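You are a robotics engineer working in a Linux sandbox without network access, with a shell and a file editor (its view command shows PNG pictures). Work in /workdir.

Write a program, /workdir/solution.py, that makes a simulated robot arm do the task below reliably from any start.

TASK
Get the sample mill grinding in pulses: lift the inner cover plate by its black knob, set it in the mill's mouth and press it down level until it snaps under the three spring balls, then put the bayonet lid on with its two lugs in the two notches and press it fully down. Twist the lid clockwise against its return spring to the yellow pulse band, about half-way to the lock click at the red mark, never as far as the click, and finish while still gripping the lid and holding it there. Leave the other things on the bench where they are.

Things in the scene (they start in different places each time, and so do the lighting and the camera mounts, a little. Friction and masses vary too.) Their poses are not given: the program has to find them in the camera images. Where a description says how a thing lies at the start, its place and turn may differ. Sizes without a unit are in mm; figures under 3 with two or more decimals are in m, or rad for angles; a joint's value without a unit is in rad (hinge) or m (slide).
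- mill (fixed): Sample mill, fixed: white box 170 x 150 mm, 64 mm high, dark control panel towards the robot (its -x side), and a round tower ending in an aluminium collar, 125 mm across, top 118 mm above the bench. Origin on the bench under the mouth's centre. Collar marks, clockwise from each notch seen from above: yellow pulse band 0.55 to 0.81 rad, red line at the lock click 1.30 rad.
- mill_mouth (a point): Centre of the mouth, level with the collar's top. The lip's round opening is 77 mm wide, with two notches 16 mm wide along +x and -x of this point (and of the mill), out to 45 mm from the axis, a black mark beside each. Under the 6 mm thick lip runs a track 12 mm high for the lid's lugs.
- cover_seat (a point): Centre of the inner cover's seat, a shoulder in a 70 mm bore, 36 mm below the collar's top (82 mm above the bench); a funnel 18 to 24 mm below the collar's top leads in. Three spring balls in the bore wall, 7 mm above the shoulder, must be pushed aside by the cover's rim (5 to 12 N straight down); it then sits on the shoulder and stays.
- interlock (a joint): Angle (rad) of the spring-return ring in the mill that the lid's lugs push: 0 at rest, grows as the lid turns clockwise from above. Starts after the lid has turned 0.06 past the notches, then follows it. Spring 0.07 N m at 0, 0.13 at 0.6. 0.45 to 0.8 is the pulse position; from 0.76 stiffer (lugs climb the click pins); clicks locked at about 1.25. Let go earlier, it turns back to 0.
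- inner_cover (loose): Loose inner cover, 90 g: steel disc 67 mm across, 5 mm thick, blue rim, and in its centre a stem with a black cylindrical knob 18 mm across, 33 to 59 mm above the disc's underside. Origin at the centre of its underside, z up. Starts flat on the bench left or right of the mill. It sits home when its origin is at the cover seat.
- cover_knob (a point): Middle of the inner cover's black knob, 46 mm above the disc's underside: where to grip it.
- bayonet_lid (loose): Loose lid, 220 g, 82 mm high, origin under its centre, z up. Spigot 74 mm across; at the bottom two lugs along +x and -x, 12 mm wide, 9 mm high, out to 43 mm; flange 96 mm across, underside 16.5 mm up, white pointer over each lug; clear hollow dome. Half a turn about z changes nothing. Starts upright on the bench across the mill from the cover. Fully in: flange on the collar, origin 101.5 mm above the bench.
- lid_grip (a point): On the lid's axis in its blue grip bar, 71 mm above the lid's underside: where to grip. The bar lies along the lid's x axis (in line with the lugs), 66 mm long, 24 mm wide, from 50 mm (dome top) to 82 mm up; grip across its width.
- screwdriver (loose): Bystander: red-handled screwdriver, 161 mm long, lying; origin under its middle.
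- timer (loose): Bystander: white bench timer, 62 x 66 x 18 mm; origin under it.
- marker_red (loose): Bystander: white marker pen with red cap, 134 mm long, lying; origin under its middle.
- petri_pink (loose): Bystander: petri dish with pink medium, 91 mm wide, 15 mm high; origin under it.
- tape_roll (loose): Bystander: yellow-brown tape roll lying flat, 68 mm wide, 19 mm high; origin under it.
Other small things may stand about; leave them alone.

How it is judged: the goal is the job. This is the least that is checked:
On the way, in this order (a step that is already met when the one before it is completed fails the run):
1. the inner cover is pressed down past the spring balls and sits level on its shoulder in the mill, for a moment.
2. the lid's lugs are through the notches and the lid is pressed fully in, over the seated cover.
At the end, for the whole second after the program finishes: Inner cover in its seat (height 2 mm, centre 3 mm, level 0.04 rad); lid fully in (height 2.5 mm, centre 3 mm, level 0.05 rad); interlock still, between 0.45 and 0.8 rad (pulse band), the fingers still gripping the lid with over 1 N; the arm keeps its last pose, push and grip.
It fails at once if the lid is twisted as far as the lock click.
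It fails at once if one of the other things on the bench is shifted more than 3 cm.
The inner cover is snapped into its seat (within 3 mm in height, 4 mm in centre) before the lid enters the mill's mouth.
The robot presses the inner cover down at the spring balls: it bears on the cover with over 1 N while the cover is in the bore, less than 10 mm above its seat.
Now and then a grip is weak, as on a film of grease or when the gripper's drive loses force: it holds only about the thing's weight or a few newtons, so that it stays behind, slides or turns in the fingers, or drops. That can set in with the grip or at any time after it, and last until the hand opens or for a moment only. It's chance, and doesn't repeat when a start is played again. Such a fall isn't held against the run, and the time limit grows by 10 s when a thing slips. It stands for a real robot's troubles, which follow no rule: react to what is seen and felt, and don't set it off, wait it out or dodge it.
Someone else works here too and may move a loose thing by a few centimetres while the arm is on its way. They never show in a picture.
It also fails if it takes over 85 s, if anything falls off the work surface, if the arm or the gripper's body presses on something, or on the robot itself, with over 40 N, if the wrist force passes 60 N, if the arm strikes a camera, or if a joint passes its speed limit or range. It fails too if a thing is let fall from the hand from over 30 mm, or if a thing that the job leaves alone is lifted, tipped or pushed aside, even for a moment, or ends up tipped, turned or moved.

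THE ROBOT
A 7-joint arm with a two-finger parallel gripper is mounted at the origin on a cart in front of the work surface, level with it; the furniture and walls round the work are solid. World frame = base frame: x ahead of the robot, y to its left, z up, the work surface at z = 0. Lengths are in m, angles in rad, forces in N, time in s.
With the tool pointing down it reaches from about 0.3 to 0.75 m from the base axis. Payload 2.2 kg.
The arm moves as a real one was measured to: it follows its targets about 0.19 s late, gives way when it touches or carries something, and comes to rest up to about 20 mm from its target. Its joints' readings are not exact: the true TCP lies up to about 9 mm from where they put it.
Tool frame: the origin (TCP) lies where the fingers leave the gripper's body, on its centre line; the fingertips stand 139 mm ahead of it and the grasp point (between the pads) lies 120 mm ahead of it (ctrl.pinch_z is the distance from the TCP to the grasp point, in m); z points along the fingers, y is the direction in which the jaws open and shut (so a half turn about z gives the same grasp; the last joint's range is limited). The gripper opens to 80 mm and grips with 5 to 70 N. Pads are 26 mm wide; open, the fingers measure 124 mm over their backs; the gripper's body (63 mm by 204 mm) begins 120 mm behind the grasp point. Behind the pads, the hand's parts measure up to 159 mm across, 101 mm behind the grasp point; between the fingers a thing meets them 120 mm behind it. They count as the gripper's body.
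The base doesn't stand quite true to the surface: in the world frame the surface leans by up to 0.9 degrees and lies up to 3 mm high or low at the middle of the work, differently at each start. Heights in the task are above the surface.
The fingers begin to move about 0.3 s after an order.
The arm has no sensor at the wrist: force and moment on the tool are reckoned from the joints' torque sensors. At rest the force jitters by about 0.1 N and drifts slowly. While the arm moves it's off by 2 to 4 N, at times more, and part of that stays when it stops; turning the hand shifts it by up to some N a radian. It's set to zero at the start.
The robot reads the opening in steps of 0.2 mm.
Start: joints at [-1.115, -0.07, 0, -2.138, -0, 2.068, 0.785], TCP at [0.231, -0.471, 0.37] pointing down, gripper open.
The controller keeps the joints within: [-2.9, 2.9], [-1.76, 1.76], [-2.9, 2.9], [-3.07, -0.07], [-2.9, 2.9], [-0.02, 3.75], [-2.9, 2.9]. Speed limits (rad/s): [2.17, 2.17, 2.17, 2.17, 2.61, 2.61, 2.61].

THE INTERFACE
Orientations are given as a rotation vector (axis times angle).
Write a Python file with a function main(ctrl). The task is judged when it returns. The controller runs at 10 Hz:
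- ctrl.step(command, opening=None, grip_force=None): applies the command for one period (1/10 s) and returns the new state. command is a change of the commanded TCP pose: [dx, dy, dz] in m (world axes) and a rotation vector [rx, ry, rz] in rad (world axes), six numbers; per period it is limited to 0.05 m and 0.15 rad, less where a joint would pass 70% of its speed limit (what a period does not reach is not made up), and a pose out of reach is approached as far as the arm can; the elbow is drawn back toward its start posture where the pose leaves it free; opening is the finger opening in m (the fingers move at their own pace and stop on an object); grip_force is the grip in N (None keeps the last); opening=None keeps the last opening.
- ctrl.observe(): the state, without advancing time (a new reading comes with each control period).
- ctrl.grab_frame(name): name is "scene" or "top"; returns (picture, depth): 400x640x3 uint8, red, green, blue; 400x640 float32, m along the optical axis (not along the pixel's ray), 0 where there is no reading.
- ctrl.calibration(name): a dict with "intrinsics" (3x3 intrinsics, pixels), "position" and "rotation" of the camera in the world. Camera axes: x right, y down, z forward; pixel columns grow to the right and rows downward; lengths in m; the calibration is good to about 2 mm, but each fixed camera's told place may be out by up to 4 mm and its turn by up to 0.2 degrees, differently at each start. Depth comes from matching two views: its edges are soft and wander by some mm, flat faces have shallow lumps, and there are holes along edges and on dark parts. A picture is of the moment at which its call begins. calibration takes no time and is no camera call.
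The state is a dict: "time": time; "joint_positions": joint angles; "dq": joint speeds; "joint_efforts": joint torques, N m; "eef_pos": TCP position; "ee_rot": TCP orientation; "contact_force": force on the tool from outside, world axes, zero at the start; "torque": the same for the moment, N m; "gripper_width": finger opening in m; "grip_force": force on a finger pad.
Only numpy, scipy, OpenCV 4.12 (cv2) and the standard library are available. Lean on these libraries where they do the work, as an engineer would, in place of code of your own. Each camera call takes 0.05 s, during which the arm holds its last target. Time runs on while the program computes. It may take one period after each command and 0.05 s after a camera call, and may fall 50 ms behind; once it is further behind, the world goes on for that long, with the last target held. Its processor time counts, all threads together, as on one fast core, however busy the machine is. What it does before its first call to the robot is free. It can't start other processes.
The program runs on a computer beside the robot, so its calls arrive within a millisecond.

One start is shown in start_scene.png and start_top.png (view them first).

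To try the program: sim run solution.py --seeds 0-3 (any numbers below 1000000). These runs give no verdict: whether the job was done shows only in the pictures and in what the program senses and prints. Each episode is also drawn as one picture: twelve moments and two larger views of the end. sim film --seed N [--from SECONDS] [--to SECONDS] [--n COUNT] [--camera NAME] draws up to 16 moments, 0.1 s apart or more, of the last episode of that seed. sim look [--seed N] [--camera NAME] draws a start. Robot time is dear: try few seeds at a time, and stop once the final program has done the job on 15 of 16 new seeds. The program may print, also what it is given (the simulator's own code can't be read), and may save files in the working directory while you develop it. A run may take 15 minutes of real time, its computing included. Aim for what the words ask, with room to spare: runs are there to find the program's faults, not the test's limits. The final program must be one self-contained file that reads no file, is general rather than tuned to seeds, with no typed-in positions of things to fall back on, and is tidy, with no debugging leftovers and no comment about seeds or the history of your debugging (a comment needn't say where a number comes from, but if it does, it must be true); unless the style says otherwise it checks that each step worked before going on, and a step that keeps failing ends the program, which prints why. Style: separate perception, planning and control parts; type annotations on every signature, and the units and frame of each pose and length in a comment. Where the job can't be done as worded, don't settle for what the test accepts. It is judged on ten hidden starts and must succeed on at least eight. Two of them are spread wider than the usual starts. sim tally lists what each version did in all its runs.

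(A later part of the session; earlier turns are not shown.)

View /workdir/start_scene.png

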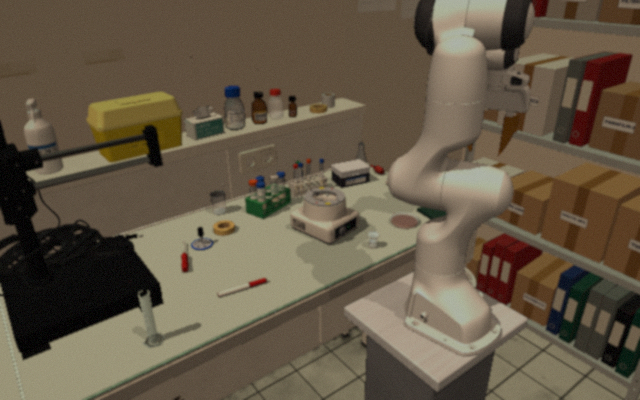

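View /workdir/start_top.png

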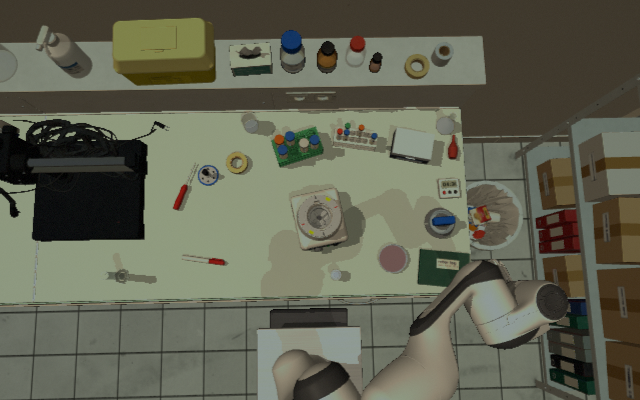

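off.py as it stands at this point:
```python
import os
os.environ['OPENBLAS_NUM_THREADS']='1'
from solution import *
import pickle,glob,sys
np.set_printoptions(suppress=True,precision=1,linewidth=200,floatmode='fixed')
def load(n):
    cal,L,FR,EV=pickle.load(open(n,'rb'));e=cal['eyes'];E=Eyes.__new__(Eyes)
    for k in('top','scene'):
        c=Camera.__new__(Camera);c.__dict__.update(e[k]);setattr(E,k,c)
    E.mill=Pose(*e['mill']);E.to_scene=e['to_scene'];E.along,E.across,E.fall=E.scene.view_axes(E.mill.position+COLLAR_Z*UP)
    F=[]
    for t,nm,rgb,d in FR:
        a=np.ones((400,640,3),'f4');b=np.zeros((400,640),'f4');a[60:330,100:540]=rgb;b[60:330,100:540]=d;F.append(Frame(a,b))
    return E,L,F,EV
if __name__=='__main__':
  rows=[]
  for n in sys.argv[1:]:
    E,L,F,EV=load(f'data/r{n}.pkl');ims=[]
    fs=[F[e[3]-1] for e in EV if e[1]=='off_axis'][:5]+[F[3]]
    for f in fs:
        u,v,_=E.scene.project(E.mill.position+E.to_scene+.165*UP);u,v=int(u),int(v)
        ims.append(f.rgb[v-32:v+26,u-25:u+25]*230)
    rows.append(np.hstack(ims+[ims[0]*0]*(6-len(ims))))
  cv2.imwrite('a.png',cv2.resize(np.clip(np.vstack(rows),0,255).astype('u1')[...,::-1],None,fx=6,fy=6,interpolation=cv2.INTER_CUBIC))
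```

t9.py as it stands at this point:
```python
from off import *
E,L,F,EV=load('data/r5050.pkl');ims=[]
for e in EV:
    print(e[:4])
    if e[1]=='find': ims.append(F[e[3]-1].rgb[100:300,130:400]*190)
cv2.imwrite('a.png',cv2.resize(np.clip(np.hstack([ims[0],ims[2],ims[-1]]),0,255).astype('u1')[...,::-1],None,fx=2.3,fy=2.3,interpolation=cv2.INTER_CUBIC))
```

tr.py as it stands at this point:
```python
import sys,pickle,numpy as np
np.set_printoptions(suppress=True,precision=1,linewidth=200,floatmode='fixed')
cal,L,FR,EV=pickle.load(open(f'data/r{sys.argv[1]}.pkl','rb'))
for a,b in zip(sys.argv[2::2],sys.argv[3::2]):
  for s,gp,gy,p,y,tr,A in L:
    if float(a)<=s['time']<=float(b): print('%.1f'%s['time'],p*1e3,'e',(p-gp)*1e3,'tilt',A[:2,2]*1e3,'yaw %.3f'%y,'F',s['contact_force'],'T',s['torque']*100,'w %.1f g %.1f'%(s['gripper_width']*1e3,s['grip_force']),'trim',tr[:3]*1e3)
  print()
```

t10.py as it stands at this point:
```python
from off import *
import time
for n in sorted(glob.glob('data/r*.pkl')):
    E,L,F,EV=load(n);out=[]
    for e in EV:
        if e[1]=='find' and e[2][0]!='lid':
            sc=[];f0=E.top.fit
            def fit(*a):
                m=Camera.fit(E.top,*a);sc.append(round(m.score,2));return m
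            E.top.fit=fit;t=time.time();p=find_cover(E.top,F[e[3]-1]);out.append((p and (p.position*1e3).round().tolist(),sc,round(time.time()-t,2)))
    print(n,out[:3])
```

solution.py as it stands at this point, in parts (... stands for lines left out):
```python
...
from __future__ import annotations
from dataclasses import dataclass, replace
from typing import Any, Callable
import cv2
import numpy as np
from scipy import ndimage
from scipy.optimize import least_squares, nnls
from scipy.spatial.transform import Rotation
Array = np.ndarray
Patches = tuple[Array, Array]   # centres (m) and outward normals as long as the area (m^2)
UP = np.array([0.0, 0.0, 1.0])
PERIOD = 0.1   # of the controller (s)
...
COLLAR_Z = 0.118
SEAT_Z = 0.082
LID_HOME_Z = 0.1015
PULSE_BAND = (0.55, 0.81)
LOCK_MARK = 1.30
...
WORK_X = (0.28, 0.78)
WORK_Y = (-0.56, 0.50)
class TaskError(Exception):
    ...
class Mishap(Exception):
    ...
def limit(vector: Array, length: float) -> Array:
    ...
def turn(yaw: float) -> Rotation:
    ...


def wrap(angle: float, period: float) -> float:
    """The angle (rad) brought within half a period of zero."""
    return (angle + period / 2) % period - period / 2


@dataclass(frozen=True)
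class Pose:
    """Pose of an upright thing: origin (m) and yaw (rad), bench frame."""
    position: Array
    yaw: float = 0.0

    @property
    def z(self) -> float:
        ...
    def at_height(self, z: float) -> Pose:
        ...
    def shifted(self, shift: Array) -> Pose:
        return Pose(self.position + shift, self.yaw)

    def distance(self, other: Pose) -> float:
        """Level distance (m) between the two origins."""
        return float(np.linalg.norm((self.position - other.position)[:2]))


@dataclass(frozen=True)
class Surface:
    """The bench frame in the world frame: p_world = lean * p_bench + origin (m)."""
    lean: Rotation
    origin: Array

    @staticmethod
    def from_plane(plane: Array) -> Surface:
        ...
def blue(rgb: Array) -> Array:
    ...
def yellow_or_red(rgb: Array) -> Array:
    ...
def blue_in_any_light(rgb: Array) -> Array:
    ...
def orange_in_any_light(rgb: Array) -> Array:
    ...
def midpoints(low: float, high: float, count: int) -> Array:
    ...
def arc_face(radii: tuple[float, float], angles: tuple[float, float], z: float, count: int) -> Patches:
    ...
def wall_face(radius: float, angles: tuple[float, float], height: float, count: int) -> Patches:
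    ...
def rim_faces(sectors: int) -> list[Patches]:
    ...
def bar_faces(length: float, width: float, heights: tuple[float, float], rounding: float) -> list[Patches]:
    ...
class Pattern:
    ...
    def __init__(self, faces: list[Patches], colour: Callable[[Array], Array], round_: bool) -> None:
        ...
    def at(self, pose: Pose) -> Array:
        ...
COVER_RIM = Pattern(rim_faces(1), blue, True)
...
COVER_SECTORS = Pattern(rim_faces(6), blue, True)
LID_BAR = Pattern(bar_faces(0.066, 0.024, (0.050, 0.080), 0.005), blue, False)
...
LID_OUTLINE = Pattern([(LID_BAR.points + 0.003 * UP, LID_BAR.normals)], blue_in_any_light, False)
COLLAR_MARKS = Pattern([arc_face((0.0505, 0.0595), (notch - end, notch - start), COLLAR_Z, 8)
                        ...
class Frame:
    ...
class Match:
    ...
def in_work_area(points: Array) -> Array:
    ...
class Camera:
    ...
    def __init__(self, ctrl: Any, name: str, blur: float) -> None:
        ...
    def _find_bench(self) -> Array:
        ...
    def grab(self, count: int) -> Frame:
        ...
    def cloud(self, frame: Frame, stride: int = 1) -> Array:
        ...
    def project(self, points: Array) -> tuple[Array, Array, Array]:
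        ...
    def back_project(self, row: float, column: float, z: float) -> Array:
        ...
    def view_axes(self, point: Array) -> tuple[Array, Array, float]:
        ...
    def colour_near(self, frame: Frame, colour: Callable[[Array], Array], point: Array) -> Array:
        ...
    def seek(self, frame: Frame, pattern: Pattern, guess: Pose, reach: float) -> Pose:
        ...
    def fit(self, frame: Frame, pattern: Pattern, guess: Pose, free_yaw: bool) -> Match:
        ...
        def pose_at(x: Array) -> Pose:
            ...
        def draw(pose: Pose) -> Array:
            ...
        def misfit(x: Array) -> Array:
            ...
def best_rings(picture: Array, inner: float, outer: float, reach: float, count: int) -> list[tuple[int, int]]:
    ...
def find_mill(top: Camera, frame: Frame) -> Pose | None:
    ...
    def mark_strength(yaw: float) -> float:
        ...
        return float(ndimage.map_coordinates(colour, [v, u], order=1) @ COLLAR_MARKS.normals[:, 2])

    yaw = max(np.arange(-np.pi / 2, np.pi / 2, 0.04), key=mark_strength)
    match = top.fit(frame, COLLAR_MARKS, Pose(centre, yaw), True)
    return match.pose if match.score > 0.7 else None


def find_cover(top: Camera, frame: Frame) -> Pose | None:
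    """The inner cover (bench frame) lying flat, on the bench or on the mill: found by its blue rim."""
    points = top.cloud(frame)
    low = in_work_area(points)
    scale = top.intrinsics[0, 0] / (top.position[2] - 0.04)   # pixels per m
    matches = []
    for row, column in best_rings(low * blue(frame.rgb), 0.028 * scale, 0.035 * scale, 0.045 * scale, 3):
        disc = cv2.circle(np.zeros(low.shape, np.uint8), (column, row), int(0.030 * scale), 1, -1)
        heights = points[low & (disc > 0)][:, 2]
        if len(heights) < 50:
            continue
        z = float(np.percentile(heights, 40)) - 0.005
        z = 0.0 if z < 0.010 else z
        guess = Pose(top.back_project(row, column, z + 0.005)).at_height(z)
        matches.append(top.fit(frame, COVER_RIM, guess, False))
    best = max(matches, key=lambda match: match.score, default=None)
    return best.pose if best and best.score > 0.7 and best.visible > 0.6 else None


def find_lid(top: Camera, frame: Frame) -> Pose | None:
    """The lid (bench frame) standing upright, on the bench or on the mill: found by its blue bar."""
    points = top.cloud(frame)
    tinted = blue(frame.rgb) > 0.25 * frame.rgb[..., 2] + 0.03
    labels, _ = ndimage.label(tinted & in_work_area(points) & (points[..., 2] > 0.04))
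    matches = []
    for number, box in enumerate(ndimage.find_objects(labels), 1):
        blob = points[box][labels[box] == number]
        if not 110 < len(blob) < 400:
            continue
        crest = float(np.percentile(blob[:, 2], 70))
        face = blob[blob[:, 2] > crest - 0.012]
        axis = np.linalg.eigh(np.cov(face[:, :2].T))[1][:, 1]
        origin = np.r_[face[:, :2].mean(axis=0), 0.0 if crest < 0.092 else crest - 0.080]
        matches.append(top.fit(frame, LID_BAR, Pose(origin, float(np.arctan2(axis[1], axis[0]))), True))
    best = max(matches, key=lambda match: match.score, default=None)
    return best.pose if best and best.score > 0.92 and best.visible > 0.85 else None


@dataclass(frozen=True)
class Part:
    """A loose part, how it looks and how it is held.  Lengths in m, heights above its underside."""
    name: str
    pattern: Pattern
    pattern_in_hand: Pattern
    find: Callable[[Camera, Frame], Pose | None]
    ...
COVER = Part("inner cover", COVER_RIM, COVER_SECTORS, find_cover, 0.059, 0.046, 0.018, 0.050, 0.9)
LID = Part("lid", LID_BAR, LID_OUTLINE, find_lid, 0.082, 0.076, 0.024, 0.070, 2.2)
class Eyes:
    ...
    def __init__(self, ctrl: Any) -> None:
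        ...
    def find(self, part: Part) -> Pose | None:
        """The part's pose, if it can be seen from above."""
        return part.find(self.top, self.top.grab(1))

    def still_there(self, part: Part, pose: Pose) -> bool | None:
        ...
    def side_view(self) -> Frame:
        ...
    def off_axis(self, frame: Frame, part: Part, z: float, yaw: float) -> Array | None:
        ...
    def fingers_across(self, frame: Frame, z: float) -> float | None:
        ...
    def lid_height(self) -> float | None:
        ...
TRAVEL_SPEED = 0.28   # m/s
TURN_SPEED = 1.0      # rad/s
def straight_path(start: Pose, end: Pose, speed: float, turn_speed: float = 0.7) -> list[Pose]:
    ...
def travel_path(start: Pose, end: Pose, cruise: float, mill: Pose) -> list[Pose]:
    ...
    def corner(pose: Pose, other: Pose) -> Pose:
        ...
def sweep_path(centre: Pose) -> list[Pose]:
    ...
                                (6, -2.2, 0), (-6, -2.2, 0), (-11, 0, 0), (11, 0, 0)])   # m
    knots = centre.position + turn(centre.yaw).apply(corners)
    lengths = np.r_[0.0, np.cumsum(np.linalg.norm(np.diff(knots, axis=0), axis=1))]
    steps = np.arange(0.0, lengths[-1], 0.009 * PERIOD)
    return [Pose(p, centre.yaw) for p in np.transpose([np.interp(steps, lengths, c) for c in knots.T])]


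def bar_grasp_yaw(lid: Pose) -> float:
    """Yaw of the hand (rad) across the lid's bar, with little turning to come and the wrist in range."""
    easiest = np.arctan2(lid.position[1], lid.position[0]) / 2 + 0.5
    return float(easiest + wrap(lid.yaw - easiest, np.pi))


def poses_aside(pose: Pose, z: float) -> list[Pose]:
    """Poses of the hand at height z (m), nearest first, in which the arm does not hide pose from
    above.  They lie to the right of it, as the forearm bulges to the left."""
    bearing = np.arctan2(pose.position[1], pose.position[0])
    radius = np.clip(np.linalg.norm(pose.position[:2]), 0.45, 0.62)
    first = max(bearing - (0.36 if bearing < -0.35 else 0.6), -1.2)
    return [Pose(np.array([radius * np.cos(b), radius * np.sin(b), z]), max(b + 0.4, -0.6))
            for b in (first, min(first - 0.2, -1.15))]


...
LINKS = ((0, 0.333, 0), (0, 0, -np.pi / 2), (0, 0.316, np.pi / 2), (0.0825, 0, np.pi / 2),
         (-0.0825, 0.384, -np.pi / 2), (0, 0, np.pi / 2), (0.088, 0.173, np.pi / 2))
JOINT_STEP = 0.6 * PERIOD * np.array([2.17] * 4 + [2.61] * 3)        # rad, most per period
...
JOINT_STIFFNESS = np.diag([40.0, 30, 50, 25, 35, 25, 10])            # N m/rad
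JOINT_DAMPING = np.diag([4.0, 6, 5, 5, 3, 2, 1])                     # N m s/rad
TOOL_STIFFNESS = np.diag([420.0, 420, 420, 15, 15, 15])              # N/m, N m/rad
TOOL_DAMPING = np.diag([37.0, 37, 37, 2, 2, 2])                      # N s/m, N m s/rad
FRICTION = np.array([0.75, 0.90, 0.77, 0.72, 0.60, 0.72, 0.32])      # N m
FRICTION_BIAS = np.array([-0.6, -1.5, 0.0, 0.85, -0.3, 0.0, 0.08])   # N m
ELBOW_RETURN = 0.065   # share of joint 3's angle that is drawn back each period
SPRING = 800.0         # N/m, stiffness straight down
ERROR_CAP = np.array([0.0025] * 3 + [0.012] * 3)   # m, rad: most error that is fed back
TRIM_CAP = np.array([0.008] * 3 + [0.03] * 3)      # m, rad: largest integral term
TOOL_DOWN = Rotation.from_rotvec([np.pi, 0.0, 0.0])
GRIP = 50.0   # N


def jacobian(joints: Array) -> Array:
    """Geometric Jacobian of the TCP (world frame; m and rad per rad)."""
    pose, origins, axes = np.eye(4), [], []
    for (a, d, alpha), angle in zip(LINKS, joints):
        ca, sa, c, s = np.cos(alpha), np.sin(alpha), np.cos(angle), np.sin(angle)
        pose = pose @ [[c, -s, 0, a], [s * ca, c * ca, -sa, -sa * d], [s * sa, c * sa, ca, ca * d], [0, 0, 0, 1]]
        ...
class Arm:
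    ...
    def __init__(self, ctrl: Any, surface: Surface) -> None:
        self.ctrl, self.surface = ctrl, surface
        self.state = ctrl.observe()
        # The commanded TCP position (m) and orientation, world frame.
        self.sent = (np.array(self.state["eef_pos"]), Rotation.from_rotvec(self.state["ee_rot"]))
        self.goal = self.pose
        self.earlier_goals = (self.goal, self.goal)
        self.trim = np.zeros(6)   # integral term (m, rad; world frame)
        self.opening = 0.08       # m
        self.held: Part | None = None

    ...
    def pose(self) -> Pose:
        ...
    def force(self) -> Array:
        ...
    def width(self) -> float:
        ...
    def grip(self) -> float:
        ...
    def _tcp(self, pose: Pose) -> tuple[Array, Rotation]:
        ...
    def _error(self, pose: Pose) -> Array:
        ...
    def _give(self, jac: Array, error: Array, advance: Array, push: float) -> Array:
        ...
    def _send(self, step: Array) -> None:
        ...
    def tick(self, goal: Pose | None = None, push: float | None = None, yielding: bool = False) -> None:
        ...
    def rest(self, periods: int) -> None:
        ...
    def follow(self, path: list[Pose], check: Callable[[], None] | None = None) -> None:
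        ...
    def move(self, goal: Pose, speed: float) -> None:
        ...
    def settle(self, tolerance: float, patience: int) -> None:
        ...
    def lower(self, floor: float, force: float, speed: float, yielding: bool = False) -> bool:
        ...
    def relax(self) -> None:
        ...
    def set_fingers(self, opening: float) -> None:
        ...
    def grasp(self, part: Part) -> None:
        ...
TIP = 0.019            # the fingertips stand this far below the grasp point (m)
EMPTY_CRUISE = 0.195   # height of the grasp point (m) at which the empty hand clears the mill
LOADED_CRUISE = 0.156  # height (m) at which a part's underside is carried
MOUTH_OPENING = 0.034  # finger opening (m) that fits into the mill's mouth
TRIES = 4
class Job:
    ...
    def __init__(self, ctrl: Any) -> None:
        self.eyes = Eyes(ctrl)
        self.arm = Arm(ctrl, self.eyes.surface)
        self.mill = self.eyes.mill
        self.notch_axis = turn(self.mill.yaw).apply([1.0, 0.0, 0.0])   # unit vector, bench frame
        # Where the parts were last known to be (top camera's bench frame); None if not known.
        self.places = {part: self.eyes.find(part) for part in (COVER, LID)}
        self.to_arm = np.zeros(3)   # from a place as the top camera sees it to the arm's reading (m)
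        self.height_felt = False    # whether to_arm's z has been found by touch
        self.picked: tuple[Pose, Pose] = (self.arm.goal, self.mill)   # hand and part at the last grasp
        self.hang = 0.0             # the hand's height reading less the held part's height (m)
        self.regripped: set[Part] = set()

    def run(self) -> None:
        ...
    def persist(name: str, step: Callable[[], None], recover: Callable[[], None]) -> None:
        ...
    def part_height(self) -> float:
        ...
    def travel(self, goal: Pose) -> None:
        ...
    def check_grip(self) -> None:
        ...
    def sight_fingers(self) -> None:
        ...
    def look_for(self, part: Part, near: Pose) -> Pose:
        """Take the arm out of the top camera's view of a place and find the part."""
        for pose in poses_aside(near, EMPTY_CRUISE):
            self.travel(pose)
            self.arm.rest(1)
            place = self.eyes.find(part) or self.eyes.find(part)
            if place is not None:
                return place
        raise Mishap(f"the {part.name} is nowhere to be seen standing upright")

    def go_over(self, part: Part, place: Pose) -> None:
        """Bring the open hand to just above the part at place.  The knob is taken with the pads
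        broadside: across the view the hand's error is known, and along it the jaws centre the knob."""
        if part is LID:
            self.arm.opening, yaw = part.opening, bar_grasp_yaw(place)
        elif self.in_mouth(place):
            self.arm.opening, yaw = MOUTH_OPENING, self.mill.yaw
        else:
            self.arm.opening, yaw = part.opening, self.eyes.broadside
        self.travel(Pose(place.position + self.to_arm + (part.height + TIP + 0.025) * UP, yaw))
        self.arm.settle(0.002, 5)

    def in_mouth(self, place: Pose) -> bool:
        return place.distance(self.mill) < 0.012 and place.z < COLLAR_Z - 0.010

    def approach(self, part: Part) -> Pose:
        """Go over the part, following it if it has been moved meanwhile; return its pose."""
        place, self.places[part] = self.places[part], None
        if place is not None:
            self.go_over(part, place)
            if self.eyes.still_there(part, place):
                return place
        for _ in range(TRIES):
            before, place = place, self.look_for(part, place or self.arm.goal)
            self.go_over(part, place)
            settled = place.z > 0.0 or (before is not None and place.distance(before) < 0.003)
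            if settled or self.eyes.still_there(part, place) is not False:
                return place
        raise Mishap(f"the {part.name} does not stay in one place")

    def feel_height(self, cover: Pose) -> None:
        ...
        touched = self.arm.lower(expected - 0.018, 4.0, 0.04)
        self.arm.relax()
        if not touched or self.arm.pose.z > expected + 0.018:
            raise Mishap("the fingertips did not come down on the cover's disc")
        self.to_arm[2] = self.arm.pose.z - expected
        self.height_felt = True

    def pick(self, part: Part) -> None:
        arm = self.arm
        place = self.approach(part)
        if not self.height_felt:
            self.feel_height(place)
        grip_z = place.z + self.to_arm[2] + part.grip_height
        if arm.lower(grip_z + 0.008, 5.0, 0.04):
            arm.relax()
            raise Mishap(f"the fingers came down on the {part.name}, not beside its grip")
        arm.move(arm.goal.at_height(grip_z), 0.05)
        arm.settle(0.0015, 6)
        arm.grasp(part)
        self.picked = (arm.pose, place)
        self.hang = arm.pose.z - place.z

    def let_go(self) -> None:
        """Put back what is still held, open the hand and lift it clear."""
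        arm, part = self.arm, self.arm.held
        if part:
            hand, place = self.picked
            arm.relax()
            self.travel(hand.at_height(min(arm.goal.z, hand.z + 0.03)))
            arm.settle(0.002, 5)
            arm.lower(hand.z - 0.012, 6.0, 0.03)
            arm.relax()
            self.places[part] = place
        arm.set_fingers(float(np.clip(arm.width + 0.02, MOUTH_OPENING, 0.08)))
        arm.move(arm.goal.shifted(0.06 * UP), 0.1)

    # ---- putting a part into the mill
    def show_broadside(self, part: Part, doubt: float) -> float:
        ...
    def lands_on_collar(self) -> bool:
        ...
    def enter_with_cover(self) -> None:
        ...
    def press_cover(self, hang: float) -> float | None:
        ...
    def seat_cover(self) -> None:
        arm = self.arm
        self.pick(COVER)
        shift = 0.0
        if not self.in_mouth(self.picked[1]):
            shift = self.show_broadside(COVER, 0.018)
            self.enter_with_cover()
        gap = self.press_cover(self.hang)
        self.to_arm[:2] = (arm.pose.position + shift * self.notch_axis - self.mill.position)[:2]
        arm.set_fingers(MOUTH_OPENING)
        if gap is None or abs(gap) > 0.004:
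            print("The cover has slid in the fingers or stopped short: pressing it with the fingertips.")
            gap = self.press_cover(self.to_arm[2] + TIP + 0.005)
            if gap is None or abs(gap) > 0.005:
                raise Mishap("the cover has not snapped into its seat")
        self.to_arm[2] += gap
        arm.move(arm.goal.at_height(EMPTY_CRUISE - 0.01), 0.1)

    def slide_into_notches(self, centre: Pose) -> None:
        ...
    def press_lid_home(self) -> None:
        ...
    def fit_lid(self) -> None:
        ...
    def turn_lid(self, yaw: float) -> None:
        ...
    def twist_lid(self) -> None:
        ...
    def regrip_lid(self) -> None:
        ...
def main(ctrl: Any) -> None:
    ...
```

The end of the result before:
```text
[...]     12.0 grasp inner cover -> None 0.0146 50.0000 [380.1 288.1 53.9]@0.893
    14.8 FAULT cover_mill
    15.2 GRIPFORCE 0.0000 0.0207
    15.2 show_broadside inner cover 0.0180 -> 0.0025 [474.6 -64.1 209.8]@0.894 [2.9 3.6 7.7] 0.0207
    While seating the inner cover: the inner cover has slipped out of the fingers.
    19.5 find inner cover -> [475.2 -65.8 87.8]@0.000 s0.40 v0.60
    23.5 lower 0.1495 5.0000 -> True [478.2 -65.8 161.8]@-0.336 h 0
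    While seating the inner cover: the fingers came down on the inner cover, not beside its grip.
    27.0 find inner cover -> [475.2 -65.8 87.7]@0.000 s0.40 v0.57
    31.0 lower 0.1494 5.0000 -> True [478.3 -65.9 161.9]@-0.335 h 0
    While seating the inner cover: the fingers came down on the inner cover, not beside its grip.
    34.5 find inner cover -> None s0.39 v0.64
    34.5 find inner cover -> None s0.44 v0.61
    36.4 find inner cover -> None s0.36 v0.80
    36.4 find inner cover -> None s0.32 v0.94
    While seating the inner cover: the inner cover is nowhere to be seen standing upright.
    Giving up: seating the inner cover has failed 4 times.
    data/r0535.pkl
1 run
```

```bash
cd /workdir; cat > t9.py <<'E'
from off import *
ims=[]
for n,ks in(('6727',(-1,)),('0535',(2,3,4))):
    E,L,F,EV=load(f'data/r{n}.pkl');ev=[e for e in EV if e[1]=='find']
    for k in ks:
        u,v,_=E.top.project(E.mill.position+(.1*UP if k>0 else [0,.15,0]));u,v=int(u),int(v);h=30 if k>0 else 60
        ims.append(cv2.resize(F[ev[k][3]-1].rgb[v-h:v+h,u-h:u+h]*190,(420,420),interpolation=cv2.INTER_CUBIC))
cv2.imwrite('a.png',np.clip(np.hstack(ims),0,255).astype('u1')[...,::-1])
E
python3 t9.py; sim film --seed 10 --from 34.4 --to 36 --n 12 --camera scene;  python3 tr.py 0535 22 24
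```

View /workdir/a.png

```text
picture: /workdir/pics/part_0_10.png
22.0 [477.7 -62.4 198.2] e [-0.5 -0.3  3.7] tilt [-0.8 -1.7] yaw -0.330 F [1.2 0.2 1.0] T [0.6 0.3 1.6] w 34.1 g 0.0 trim [ 0.9  2.1 -1.9]
22.1 [477.3 -62.2 196.6] e [-0.9 -0.0  6.1] tilt [-2.1 -0.7] yaw -0.330 F [ 2.0 -0.1  1.0] T [-0.8  3.7  0.4] w 34.1 g 0.0 trim [ 0.9  2.1 -1.9]
22.2 [477.2 -61.8 193.4] e [-1.0  0.4  6.9] tilt [-2.0  0.1] yaw -0.331 F [1.9 0.2 0.7] T [-0.8  4.0  2.1] w 34.1 g 0.0 trim [ 1.0  2.1 -1.9]
22.3 [477.1 -61.3 188.8] e [-1.0  0.9  6.3] tilt [-2.0  1.2] yaw -0.332 F [2.0 0.2 1.5] T [ 0.2 -0.2  0.3] w 34.1 g 0.0 trim [ 1.1  2.1 -1.9]
22.4 [477.2 -61.0 184.1] e [-0.9  1.2  5.6] tilt [-2.2  2.5] yaw -0.331 F [3.0 0.0 1.2] T [-0.3  1.8  1.5] w 34.1 g 0.0 trim [ 1.1  2.0 -1.9]
22.5 [477.4 -60.9 179.7] e [-0.8  1.3  5.2] tilt [-2.3  3.7] yaw -0.332 F [ 2.3 -0.1  0.5] T [0.2 3.6 0.2] w 34.1 g 0.0 trim [ 1.2  1.9 -1.9]
22.6 [477.6 -60.8 175.6] e [-0.5  1.3  5.1] tilt [-2.1  4.8] yaw -0.333 F [2.6 0.1 1.1] T [-0.7  2.3  1.4] w 34.1 g 0.0 trim [ 1.2  1.8 -1.9]
22.7 [477.8 -60.8 171.7] e [-0.4  1.3  5.2] tilt [-1.7  5.4] yaw -0.333 F [2.6 0.4 1.9] T [-1.9 -2.0  2.7] w 34.1 g 0.0 trim [ 1.3  1.7 -1.9]
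22.8 [477.9 -60.9 167.8] e [-0.3  1.2  5.3] tilt [-1.4  5.0] yaw -0.333 F [2.8 0.3 2.2] T [-7.8  8.4  2.8] w 34.1 g 0.7 trim [ 1.3  1.7 -1.9]
22.9 [478.3 -61.9 165.9] e [0.2 0.2 7.4] tilt [0.1 2.2] yaw -0.333 F [ 1.2 -1.1  6.5] T [-28.2  50.6  -5.5] w 34.1 g 2.8 trim [ 1.3  1.6 -1.9]
23.0 [478.5 -63.3 165.6] e [ 0.3 -1.1 10.7] tilt [ 1.8 -0.2] yaw -0.334 F [ 0.6 -1.4  6.9] T [-35.3  53.7  -6.2] w 34.1 g 2.8 trim [ 1.3  1.6 -1.9]
23.1 [478.4 -64.1 164.7] e [ 0.3 -1.9 10.1] tilt [ 4.3 -0.5] yaw -0.335 F [ 0.7 -2.3  8.8] T [-54.3  67.6  -9.1] w 34.1 g 4.0 trim [ 1.3  1.7 -1.9]
23.2 [478.2 -64.9 164.2] e [ 0.1 -2.8 10.4] tilt [ 5.0 -1.6] yaw -0.335 F [ 0.8 -2.7 10.0] T [-67.1  52.3  -7.4] w 34.1 g 4.4 trim [ 1.3  1.9 -1.9]
23.3 [478.1 -65.1 163.3] e [ 0.0 -2.9 10.1] tilt [ 4.5 -3.6] yaw -0.334 F [ 0.5 -2.7 11.7] T [-92.4  57.6  -4.7] w 34.1 g 5.5 trim [ 1.4  2.1 -1.9]
23.4 [478.2 -64.7 162.4] e [ 0.0 -2.5 10.1] tilt [ 3.7 -3.1] yaw -0.333 F [-0.1 -3.0 15.2] T [-118.3   77.5   -5.4] w 34.1 g 7.5 trim [ 1.4  2.4 -1.9]
23.5 [478.2 -65.8 161.8] e [ 0.0 -3.7 10.4] tilt [ 3.7 -2.6] yaw -0.336 F [-0.3 -3.5 16.6] T [-140.2   71.3   -5.5] w 34.1 g 8.1 trim [ 1.5  2.6 -1.9]
23.6 [478.3 -67.5 160.8] e [ 0.2 -1.7 -1.0] tilt [ 4.0 -2.1] yaw -0.339 F [ 0.0 -4.3 17.5] T [-183.4   61.1   -1.1] w 34.1 g 9.2 trim [ 1.5  2.6 -1.9]
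23.7 [478.8 -69.3 163.4] e [ 0.6 -3.5  1.6] tilt [ 4.7 -2.2] yaw -0.341 F [ 0.1 -1.3  5.1] T [-61.6  58.4  -0.4] w 34.1 g 2.7 trim [ 1.5  2.6 -1.9]
23.8 [478.6 -68.9 165.6] e [ 0.5 -3.1  3.8] tilt [ 2.2 -1.8] yaw -0.335 F [ 1.0 -0.8  1.7] T [-9.9 23.0 -3.4] w 34.1 g 0.6 trim [ 1.5  2.6 -1.9]
23.9 [478.6 -67.1 165.4] e [ 0.5 -1.3  3.5] tilt [ 1.7 -1.6] yaw -0.331 F [ 0.3 -0.6  2.6] T [-19.4  38.1  -2.5] w 34.1 g 1.6 trim [ 1.5  2.6 -1.9]
```

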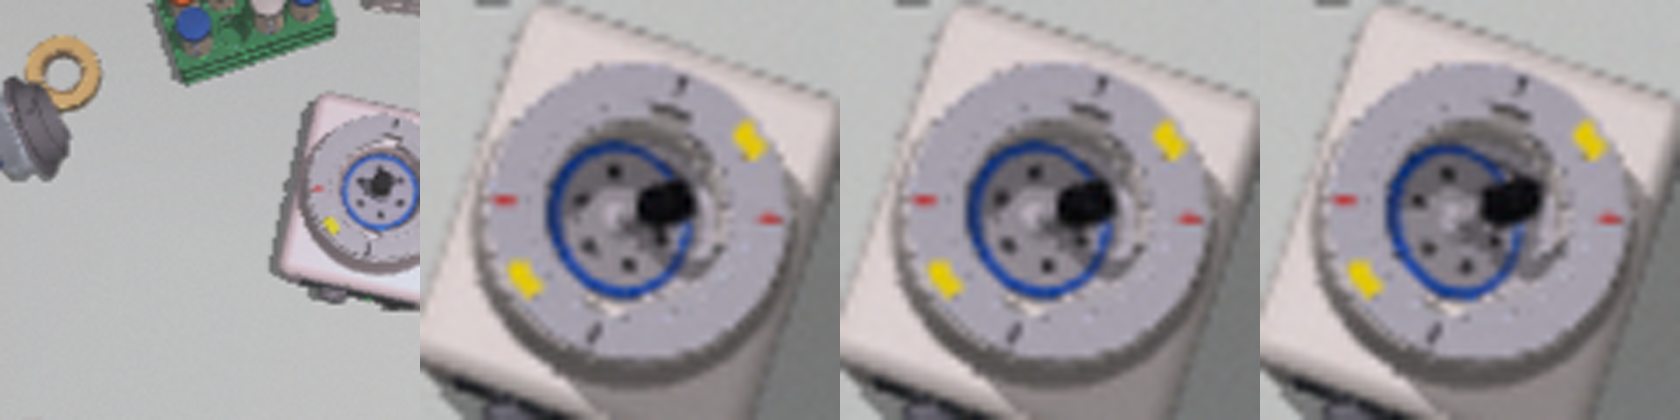

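```bash
cd /workdir; python3 - <<'E'
s=open('solution.py').read()
def rep(a,b,n=1):
    global s
    assert s.count(a)==n,(a,s.count(a));s=s.replace(a,b)
def cut(a,b,new):
    global s
    i=s.index(a);j=s.index(b,i);s=s[:i]+new+s[j:]
rep('''@dataclass(frozen=True)
class Surface:''','''class Leaning(Pose):
    """Pose of a thing that is not quite upright: it leans along its own y axis."""


@dataclass(frozen=True)
class Surface:''')
rep('''def find_cover(top: Camera, frame: Frame) -> Pose | None:
    """The inner cover (bench frame) lying flat, on the bench or on the mill: found by its blue rim."""''','''def with_lean(top: Camera, frame: Frame, cover: Pose) -> Pose:
    """The cover's pose (bench frame), marked as leaning if its knob is not over its middle."""
    knob_z = cover.z + 0.050
    u, v, depth = top.project(cover.at_height(knob_z).position)
    radius = int(0.042 * top.intrinsics[0, 0] / depth)
    near = cv2.circle(np.zeros(frame.depth.shape, np.uint8), (int(u), int(v)), radius, 1, -1)
    labels, count = ndimage.label((near > 0) & (frame.rgb.max(axis=-1) < 0.25))
    if count == 0:
        return cover
    rows, columns = np.nonzero(labels == 1 + np.argmax(np.bincount(labels.ravel())[1:]))
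    lean = (top.back_project(rows.mean(), columns.mean(), knob_z) - cover.position)[:2]
    if np.linalg.norm(lean) < 0.009:
        return cover
    return Leaning(cover.position, float(np.arctan2(-lean[0], lean[1])))


def find_cover(top: Camera, frame: Frame, mill: Pose) -> Pose | None:
    """The inner cover (bench frame), knob up, on the bench or on the mill: found by its blue rim."""''')
cut("        guess = Pose(top.back_project(row, column, z + 0.005))","\n\ndef find_lid",'''        guess = Pose(top.back_project(row, column, z + 0.005)).at_height(z)
        on_mill = z > 0.05 and guess.distance(mill) < 0.11
        if z < 0.03 or on_mill:
            match = top.fit(frame, COVER_RIM, guess, False)
            if match.score > (0.55 if z > 0.0 else 0.75) and match.visible > 0.6:   # off the bench it may lean
                matches.append(match)
    if not matches:
        return None
    pose = max(matches, key=lambda match: match.score).pose
    return with_lean(top, frame, pose) if pose.z > 0.0 else pose
''')
rep("def find_lid(top: Camera, frame: Frame)","def find_lid(top: Camera, frame: Frame, mill: Pose)")
rep('''        matches.append(top.fit(frame, LID_BAR, Pose(origin, float(np.arctan2(axis[1], axis[0]))), True))
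''','''        guess = Pose(origin, float(np.arctan2(axis[1], axis[0])))
        if guess.z < 0.025 or guess.distance(mill) < 0.11:
            matches.append(top.fit(frame, LID_BAR, guess, True))
''')
rep("Callable[[Camera, Frame], Pose | None]","Callable[[Camera, Frame, Pose], Pose | None]")
rep("part.find(self.top, self.top.grab(1))","part.find(self.top, self.top.grab(1), self.mill)")
cut("def bar_grasp_yaw","def poses_aside",'''def grasp_yaw(part: Pose) -> float:
    """Yaw of the hand (rad) with the jaws along the part's y axis: of the two, the one with less
    turning to come and the wrist in range."""
    easiest = np.arctan2(part.position[1], part.position[0]) / 2 + 0.5
    return float(easiest + wrap(part.yaw - easiest, np.pi))


''')
rep("def poses_aside(pose: Pose, z: float)","def poses_aside(pose: Pose, z: float, yaw: float)")
rep('''    above.  They lie to the right of it, as the forearm bulges to the left."""''','''    above.  They lie to its right, as the forearm bulges to the left.  The hand keeps its yaw (rad)
    as far as the wrist's range lets it."""''')
rep("z]), max(b + 0.4, -0.6))","z]), float(np.clip(yaw, b - 1.5, b + 3.0)))")
rep("poses_aside(near, EMPTY_CRUISE)","poses_aside(near, EMPTY_CRUISE, self.arm.goal.yaw)")
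rep('''            self.arm.opening, yaw = part.opening, bar_grasp_yaw(place)
        elif self.in_mouth(place):
            self.arm.opening, yaw = MOUTH_OPENING, self.mill.yaw
''','''            self.arm.opening, yaw = part.opening, grasp_yaw(place)
        elif isinstance(place, Leaning):   # closing jaws stand the knob up
            self.arm.opening, yaw = FULL_OPENING, grasp_yaw(place)
''')
cut("    def in_mouth","    def approach","")
rep("GRIP = 50.0   # N\n","GRIP = 50.0           # N\nFULL_OPENING = 0.08   # m\n")
rep("self.opening = 0.08       # m","self.opening = FULL_OPENING")
rep("MOUTH_OPENING, 0.08)","MOUTH_OPENING, FULL_OPENING)")
rep('''    def pick(self, part: Part) -> None:
''','''    def pick(self, part: Part) -> Pose:
        """Grasp the part; return where it was found."""
''')
rep('''        grip_z = place.z + self.to_arm[2] + part.grip_height
''','''        grip_z = place.z + self.to_arm[2] + part.grip_height
        if place.z > 0.05:   # it lies on or in the mill: the fingertips stay above the collar
            grip_z = max(grip_z, COLLAR_Z + 0.004 + self.to_arm[2] + TIP)
''')
cut("        self.picked = (arm.pose, place)","        arm.set_fingers(float(",'''        self.hang = arm.pose.z - place.z
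        if place.z == 0.0 or part not in self.spots:
            self.spots[part] = (arm.pose, place)
        return place

    def let_go(self) -> None:
        """Put what is still held back on its spot on the bench, open the hand and lift it clear."""
        arm, part = self.arm, self.arm.held
        if part:
            hand, place = self.spots[part]
            arm.relax()
            self.travel(hand.at_height(min(arm.goal.z, place.z + 0.03 + self.hang)))
            arm.settle(0.002, 5)
            arm.lower(place.z - 0.012 + self.hang, 6.0, 0.03)
            arm.relax()
            self.places[part] = place
''')
rep('''        self.picked: tuple[Pose, Pose] = (self.arm.goal, self.mill)   # hand and part at the last grasp
''','''        self.spots: dict[Part, tuple[Pose, Pose]] = {}   # hand and part, when last picked off the bench
''')
rep('''        self.pick(COVER)
        shift = 0.0
        if not self.in_mouth(self.picked[1]):
''','''        place = self.pick(COVER)
        level_in_mouth = (place.distance(self.mill) < 0.008 and place.z < COLLAR_Z - 0.015
                          and not isinstance(place, Leaning))
        shift = 0.0
        if not level_in_mouth:
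''')
rep("TRIES = 4","TRIES = 5")
open('solution.py','w').write(s)
E
cat > t10.py <<'E'
from off import *
for n in ('0535','6727','5050','2449'):
    E,L,F,EV=load(f'data/r{n}.pkl')
    for e in EV:
        if e[1]=='find': print(n,e[0],find_cover(E.top,F[e[3]-1],E.mill),find_lid(E.top,F[e[3]-1],E.mill) is not None)
E
python3 t10.py | cut -c1-150
mk(){ (cat solution.py devtail.py; echo "FAULTS=$1"; cat faults.py) > $2; }
mk "['cover_mill','lid_mill']" f3.py; F='fingers_across\|off_axis\|feel_h\|drawn';sim run f3.py --seeds 11-12 | grep -v "$F"
```

```text
0535 0 Pose(position=array([0.4, 0.3, 0.0]), yaw=np.float64(0.0)) True
0535 0 Pose(position=array([0.4, 0.3, 0.0]), yaw=np.float64(0.0)) True
0535 19.525 Leaning(position=array([ 0.5, -0.1,  0.1]), yaw=2.8328984691533967) True
0535 27.0417 Leaning(position=array([ 0.5, -0.1,  0.1]), yaw=2.8779983583072193) True
0535 34.4917 Leaning(position=array([ 0.5, -0.1,  0.1]), yaw=3.0560082331454503) True
0535 34.4917 Leaning(position=array([ 0.5, -0.1,  0.1]), yaw=3.0250320470251695) True
0535 36.3917 Leaning(position=array([ 0.5, -0.1,  0.1]), yaw=3.038227371923984) True
0535 36.3917 Leaning(position=array([ 0.5, -0.1,  0.1]), yaw=3.0530851805665655) True
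6727 0 Pose(position=array([ 0.5, -0.3,  0.0]), yaw=np.float64(0.0)) True
6727 0 Pose(position=array([ 0.5, -0.3,  0.0]), yaw=np.float64(0.0)) True
6727 39.25 None False
6727 39.25 None False
6727 41.85 Pose(position=array([ 0.5, -0.1,  0.1]), yaw=np.float64(0.0)) False
6727 41.85 Pose(position=array([ 0.5, -0.1,  0.1]), yaw=np.float64(0.0)) False
6727 44.55 Pose(position=array([ 0.5, -0.1,  0.1]), yaw=np.float64(0.0)) False
6727 44.55 Pose(position=array([ 0.5, -0.1,  0.1]), yaw=np.float64(0.0)) False
6727 46.05 Pose(position=array([ 0.5, -0.1,  0.1]), yaw=np.float64(0.0)) False
6727 46.05 Pose(position=array([ 0.5, -0.1,  0.1]), yaw=np.float64(0.0)) False
5050 0 Pose(position=array([0.5, 0.3, 0.0]), yaw=np.float64(0.0)) True
5050 0 Pose(position=array([0.5, 0.3, 0.0]), yaw=np.float64(0.0)) True
5050 9.6 Pose(position=array([0.5, 0.3, 0.0]), yaw=np.float64(0.0)) True
5050 23.55 Pose(position=array([0.5, 0.2, 0.0]), yaw=np.float64(0.0)) True
5050 46.2 Pose(position=array([ 0.5, -0.0,  0.1]), yaw=np.float64(0.0)) True
2449 0 Pose(position=array([ 0.5, -0.3,  0.0]), yaw=np.float64(0.0)) True
2449 0 Pose(position=array([ 0.5, -0.3,  0.0]), yaw=np.float64(0.0)) True
2449 5.65 Pose(position=array([ 0.5, -0.3,  0.0]), yaw=np.float64(0.0)) True
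seed 11: stopped at 105.01 s: out of time (105.01 s)
  peaks (forces smoothed over 0.04 s; joint_speed as a share of its limit): {'wrist_N': 19.82, 'joint_speed': 0.48}
  printed:
    0.0 find inner cover -> [375.4 285.0 0.0]@0.000 s0.97 v1.00
    0.0 find lid -> [448.8 -372.4 0.0]@2.839 s0.99 v1.00
    0.0 mill [472.8 -69.1 0.0]@-0.331 [7.7 -2.0 0.0]
    4.0 sight_fingers -> None [472.4 -69.2 196.4]@0.891 [3.0 3.7 -0.0] 0.0501
    7.2 still_there inner cover [375.4 285.0 0.0]@0.000 -> True s0.94 v1.00
    9.6 lower 0.0060 4.0000 -> True [379.8 289.6 30.4]@0.892 h 0
    9.9 lower 0.0617 5.0000 -> False [380.7 289.9 31.7]@0.894 h 0
    11.9 grasp inner cover -> None 0.0146 50.0001 [380.1 288.1 53.9]@0.893
    14.7 FAULT cover_mill
    15.1 GRIPFORCE 0.0000 0.0207
    15.1 show_broadside inner cover 0.0180 -> 0.0024 [474.6 -64.1 209.8]@0.894 [3.0 3.7 7.7] 0.0207
    While seating the inner cover: the inner cover has slipped out of the fingers.
    19.4 find inner cover -> [473.2 -64.5 87.9]@2.985 s0.71 v0.99
    22.8 lower 0.1567 5.0000 -> False [475.8 -59.8 156.0]@-0.158 h 0
    24.5 grasp inner cover -> None 0.0146 49.9998 [476.1 -65.9 149.2]@-0.160
    While seating the inner cover: the hand has run into something.
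    31.3 lower 0.0493 6.0000 -> True [381.2 289.3 58.9]@0.892 h -0.0025
    33.6 still_there inner cover [375.4 285.0 0.0]@0.000 -> True s0.94 v1.00
    35.2 lower 0.0617 5.0000 -> False [377.8 289.5 60.6]@0.892 h 0
    36.6 grasp inner cover -> None 0.0146 50.0000 [378.2 289.3 53.6]@0.893
    39.8 show_broadside inner cover 0.0180 -> 0.0081 [475.3 -64.3 209.5]@0.895 [3.0 3.7 7.7] 0.0146
    44.5 lower 0.1626 5.0000 -> False [474.0 -64.9 162.1]@-0.332 h 0.1086
    47.0 lower 0.1276 21.0000 -> True [473.9 -65.1 134.6]@-0.331 h 0.0810
    48.5 seat_cover -> None [476.3 -64.8 180.5]@-0.330 [9.2 1.5 7.2] 0.0341
    51.3 still_there lid [448.8 -372.4 0.0]@2.839 -> None s0.00 v0.00
    53.4 find lid -> [448.8 -372.4 0.0]@2.838 s0.99 v1.00
    57.0 lower 0.0912 5.0000 -> False [458.5 -370.0 88.1]@-0.303 h 0
    59.0 grasp lid -> None 0.0219 49.9853 [459.1 -370.9 83.9]@-0.303
    59.4 GRIPFORCE 15.1559 0.0228
    While putting the lid on: the grip on the lid is weak.
    59.5 GRIPFORCE 49.9964 0.0207
    61.0 lower 0.0719 6.0000 -> True [459.7 -370.6 88.5]@-0.303 h 0.0046
    63.4 still_there lid [448.8 -372.4 0.0]@2.838 -> None s0.00 v0.00
    65.5 find lid -> [450.5 -368.2 0.0]@2.803 s0.99 v1.00
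    67.6 still_there lid [450.5 -368.2 0.0]@2.803 -> None s0.00 v0.00
    69.1 lower 0.0912 5.0000 -> False [460.0 -366.2 87.3]@-0.339 h 0
    71.1 grasp lid -> None 0.0211 49.9804 [459.7 -367.7 83.5]@-0.340
    73.9 FAULT lid_mill
    74.3 GRIPFORCE 0.0000 0.0275
    While putting the lid on: the lid is not seen in the hand.
    While putting the lid on: the lid has slipped out of the fingers.
    78.7 find lid -> [444.5 -87.4 108.2]@0.997 s0.93 v1.00
    82.3 lower 0.1994 5.0000 -> False [453.5 -85.3 198.4]@0.996 h 0
    84.0 grasp lid -> None 0.0214 49.4280 [458.2 -88.6 192.5]@0.994
    While putting the lid on: the lid is not seen in the hand.
    90.0 lower 0.0722 6.0000 -> True [460.4 -367.4 101.1]@-0.339 h 0.0168
    92.2 still_there lid [450.5 -368.2 0.0]@2.803 -> None s0.00 v0.00
    94.3 find lid -> [525.4 -354.8 0.0]@-2.669 s0.99 v1.00
    96.9 still_there lid [525.4 -354.8 0.0]@-2.669 -> True s0.89 v0.71
    98.4 lower 0.0912 5.0000 -> False [534.6 -353.8 87.5]@0.473 h 0
    100.4 grasp lid -> None 0.0211 49.9627 [535.5 -353.8 83.8]@0.473
    103.6 show_broadside lid 0.0120 -> -0.0002 [481.7 -68.2 240.1]@0.895 [9.2 1.5 7.2] 0.0211
    data/r0535.pkl
seed 12: stopped at 85.00 s: out of time (85.0 s)
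  peaks (forces smoothed over 0.04 s; joint_speed as a share of its limit): {'wrist_N': 21.43, 'joint_speed': 0.5}
  printed:
    0.0 find inner cover -> [434.1 -289.2 0.0]@0.000 s0.90 v1.00
    0.0 find lid -> [439.0 111.6 0.0]@1.693 s0.99 v1.00
    0.0 mill [472.0 -81.3 0.0]@-0.227 [3.9 -8.0 0.0]
    3.8 sight_fingers -> None [471.5 -82.1 196.1]@0.871 [-1.1 -1.3 0.0] 0.0501
    6.5 still_there inner cover [434.1 -289.2 0.0]@0.000 -> True s0.94 v0.89
    9.0 lower 0.0060 4.0000 -> True [433.3 -290.7 26.2]@0.877 h 0
    9.3 lower 0.0576 5.0000 -> False [434.0 -291.1 27.6]@0.877 h 0
    11.3 grasp inner cover -> None 0.0146 49.9999 [433.2 -289.8 49.8]@0.876
    13.7 FAULT cover_mill
    14.1 GRIPFORCE 0.0000 0.0207
    14.4 show_broadside inner cover 0.0180 -> -0.0226 [471.2 -83.1 207.1]@0.875 [-1.1 -1.3 3.6] 0.0266
    While seating the inner cover: the inner cover has slipped out of the fingers.
    18.4 find inner cover -> [471.0 -83.6 86.9]@-0.759 s0.75 v0.99
    22.7 lower 0.1526 5.0000 -> False [470.0 -84.3 150.5]@-0.761 h 0
    24.5 grasp inner cover -> None 0.0143 48.9267 [476.1 -81.9 147.8]@-0.760
    27.1 show_broadside inner cover 0.0180 -> 0.0015 [471.5 -82.5 216.8]@0.869 [-1.1 -1.3 3.6] 0.0143
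    31.4 lower 0.1699 5.0000 -> False [471.5 -80.6 168.7]@-0.226 h 0.1077
    33.9 lower 0.1349 21.0000 -> True [472.2 -81.9 142.9]@-0.232 h 0.0819
    35.3 seat_cover -> None [475.2 -81.2 177.2]@-0.227 [2.9 -0.2 4.7] 0.0341
    39.0 still_there lid [439.0 111.6 0.0]@1.693 -> True s0.95 v1.00
    40.4 lower 0.0887 5.0000 -> False [441.9 112.7 88.7]@1.694 h 0
    42.0 grasp lid -> None 0.0219 49.7953 [442.7 111.5 81.4]@1.693
    44.4 FAULT lid_mill
    44.8 GRIPFORCE 0.0000 0.0280
    45.2 show_broadside lid 0.0120 -> -0.0137 [476.8 -82.0 239.7]@0.877 [2.9 -0.2 4.7] 0.0338
    While putting the lid on: the lid has slipped out of the fingers.
    49.1 find lid -> [467.2 -93.2 112.0]@0.881 s0.98 v1.00
    52.8 lower 0.2007 5.0000 -> False [470.0 -92.1 199.4]@0.880 h 0
    54.4 grasp lid -> None 0.0223 48.3375 [471.7 -93.7 193.2]@0.881
    55.9 show_broadside lid 0.0120 -> -0.0014 [474.4 -81.0 236.0]@0.877 [2.9 -0.2 4.7] 0.0223
    59.8 lower 0.1902 5.0000 -> True [476.2 -82.5 197.7]@-0.229 h 0.1165
    60.0 lid_height -> 0.1206 s0.84 v1.00
    While putting the lid on: the lid's lugs do not find the notches.
    74.3 lower 0.0677 6.0000 -> True [444.7 113.4 91.8]@1.693 h 0.0122
    76.7 still_there lid [439.0 111.6 0.0]@1.693 -> False s0.98 v1.00
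    79.1 find lid -> [436.3 138.6 0.0]@1.829 s0.99 v1.00
    81.7 still_there lid [436.3 138.6 0.0]@1.829 -> True s0.96 v1.00
    83.0 lower 0.0887 5.0000 -> False [439.6 138.7 88.6]@1.830 h 0
    84.7 grasp lid -> None 0.0219 49.8117 [439.9 138.7 81.4]@1.830
    data/r7482.pkl
2 run
```

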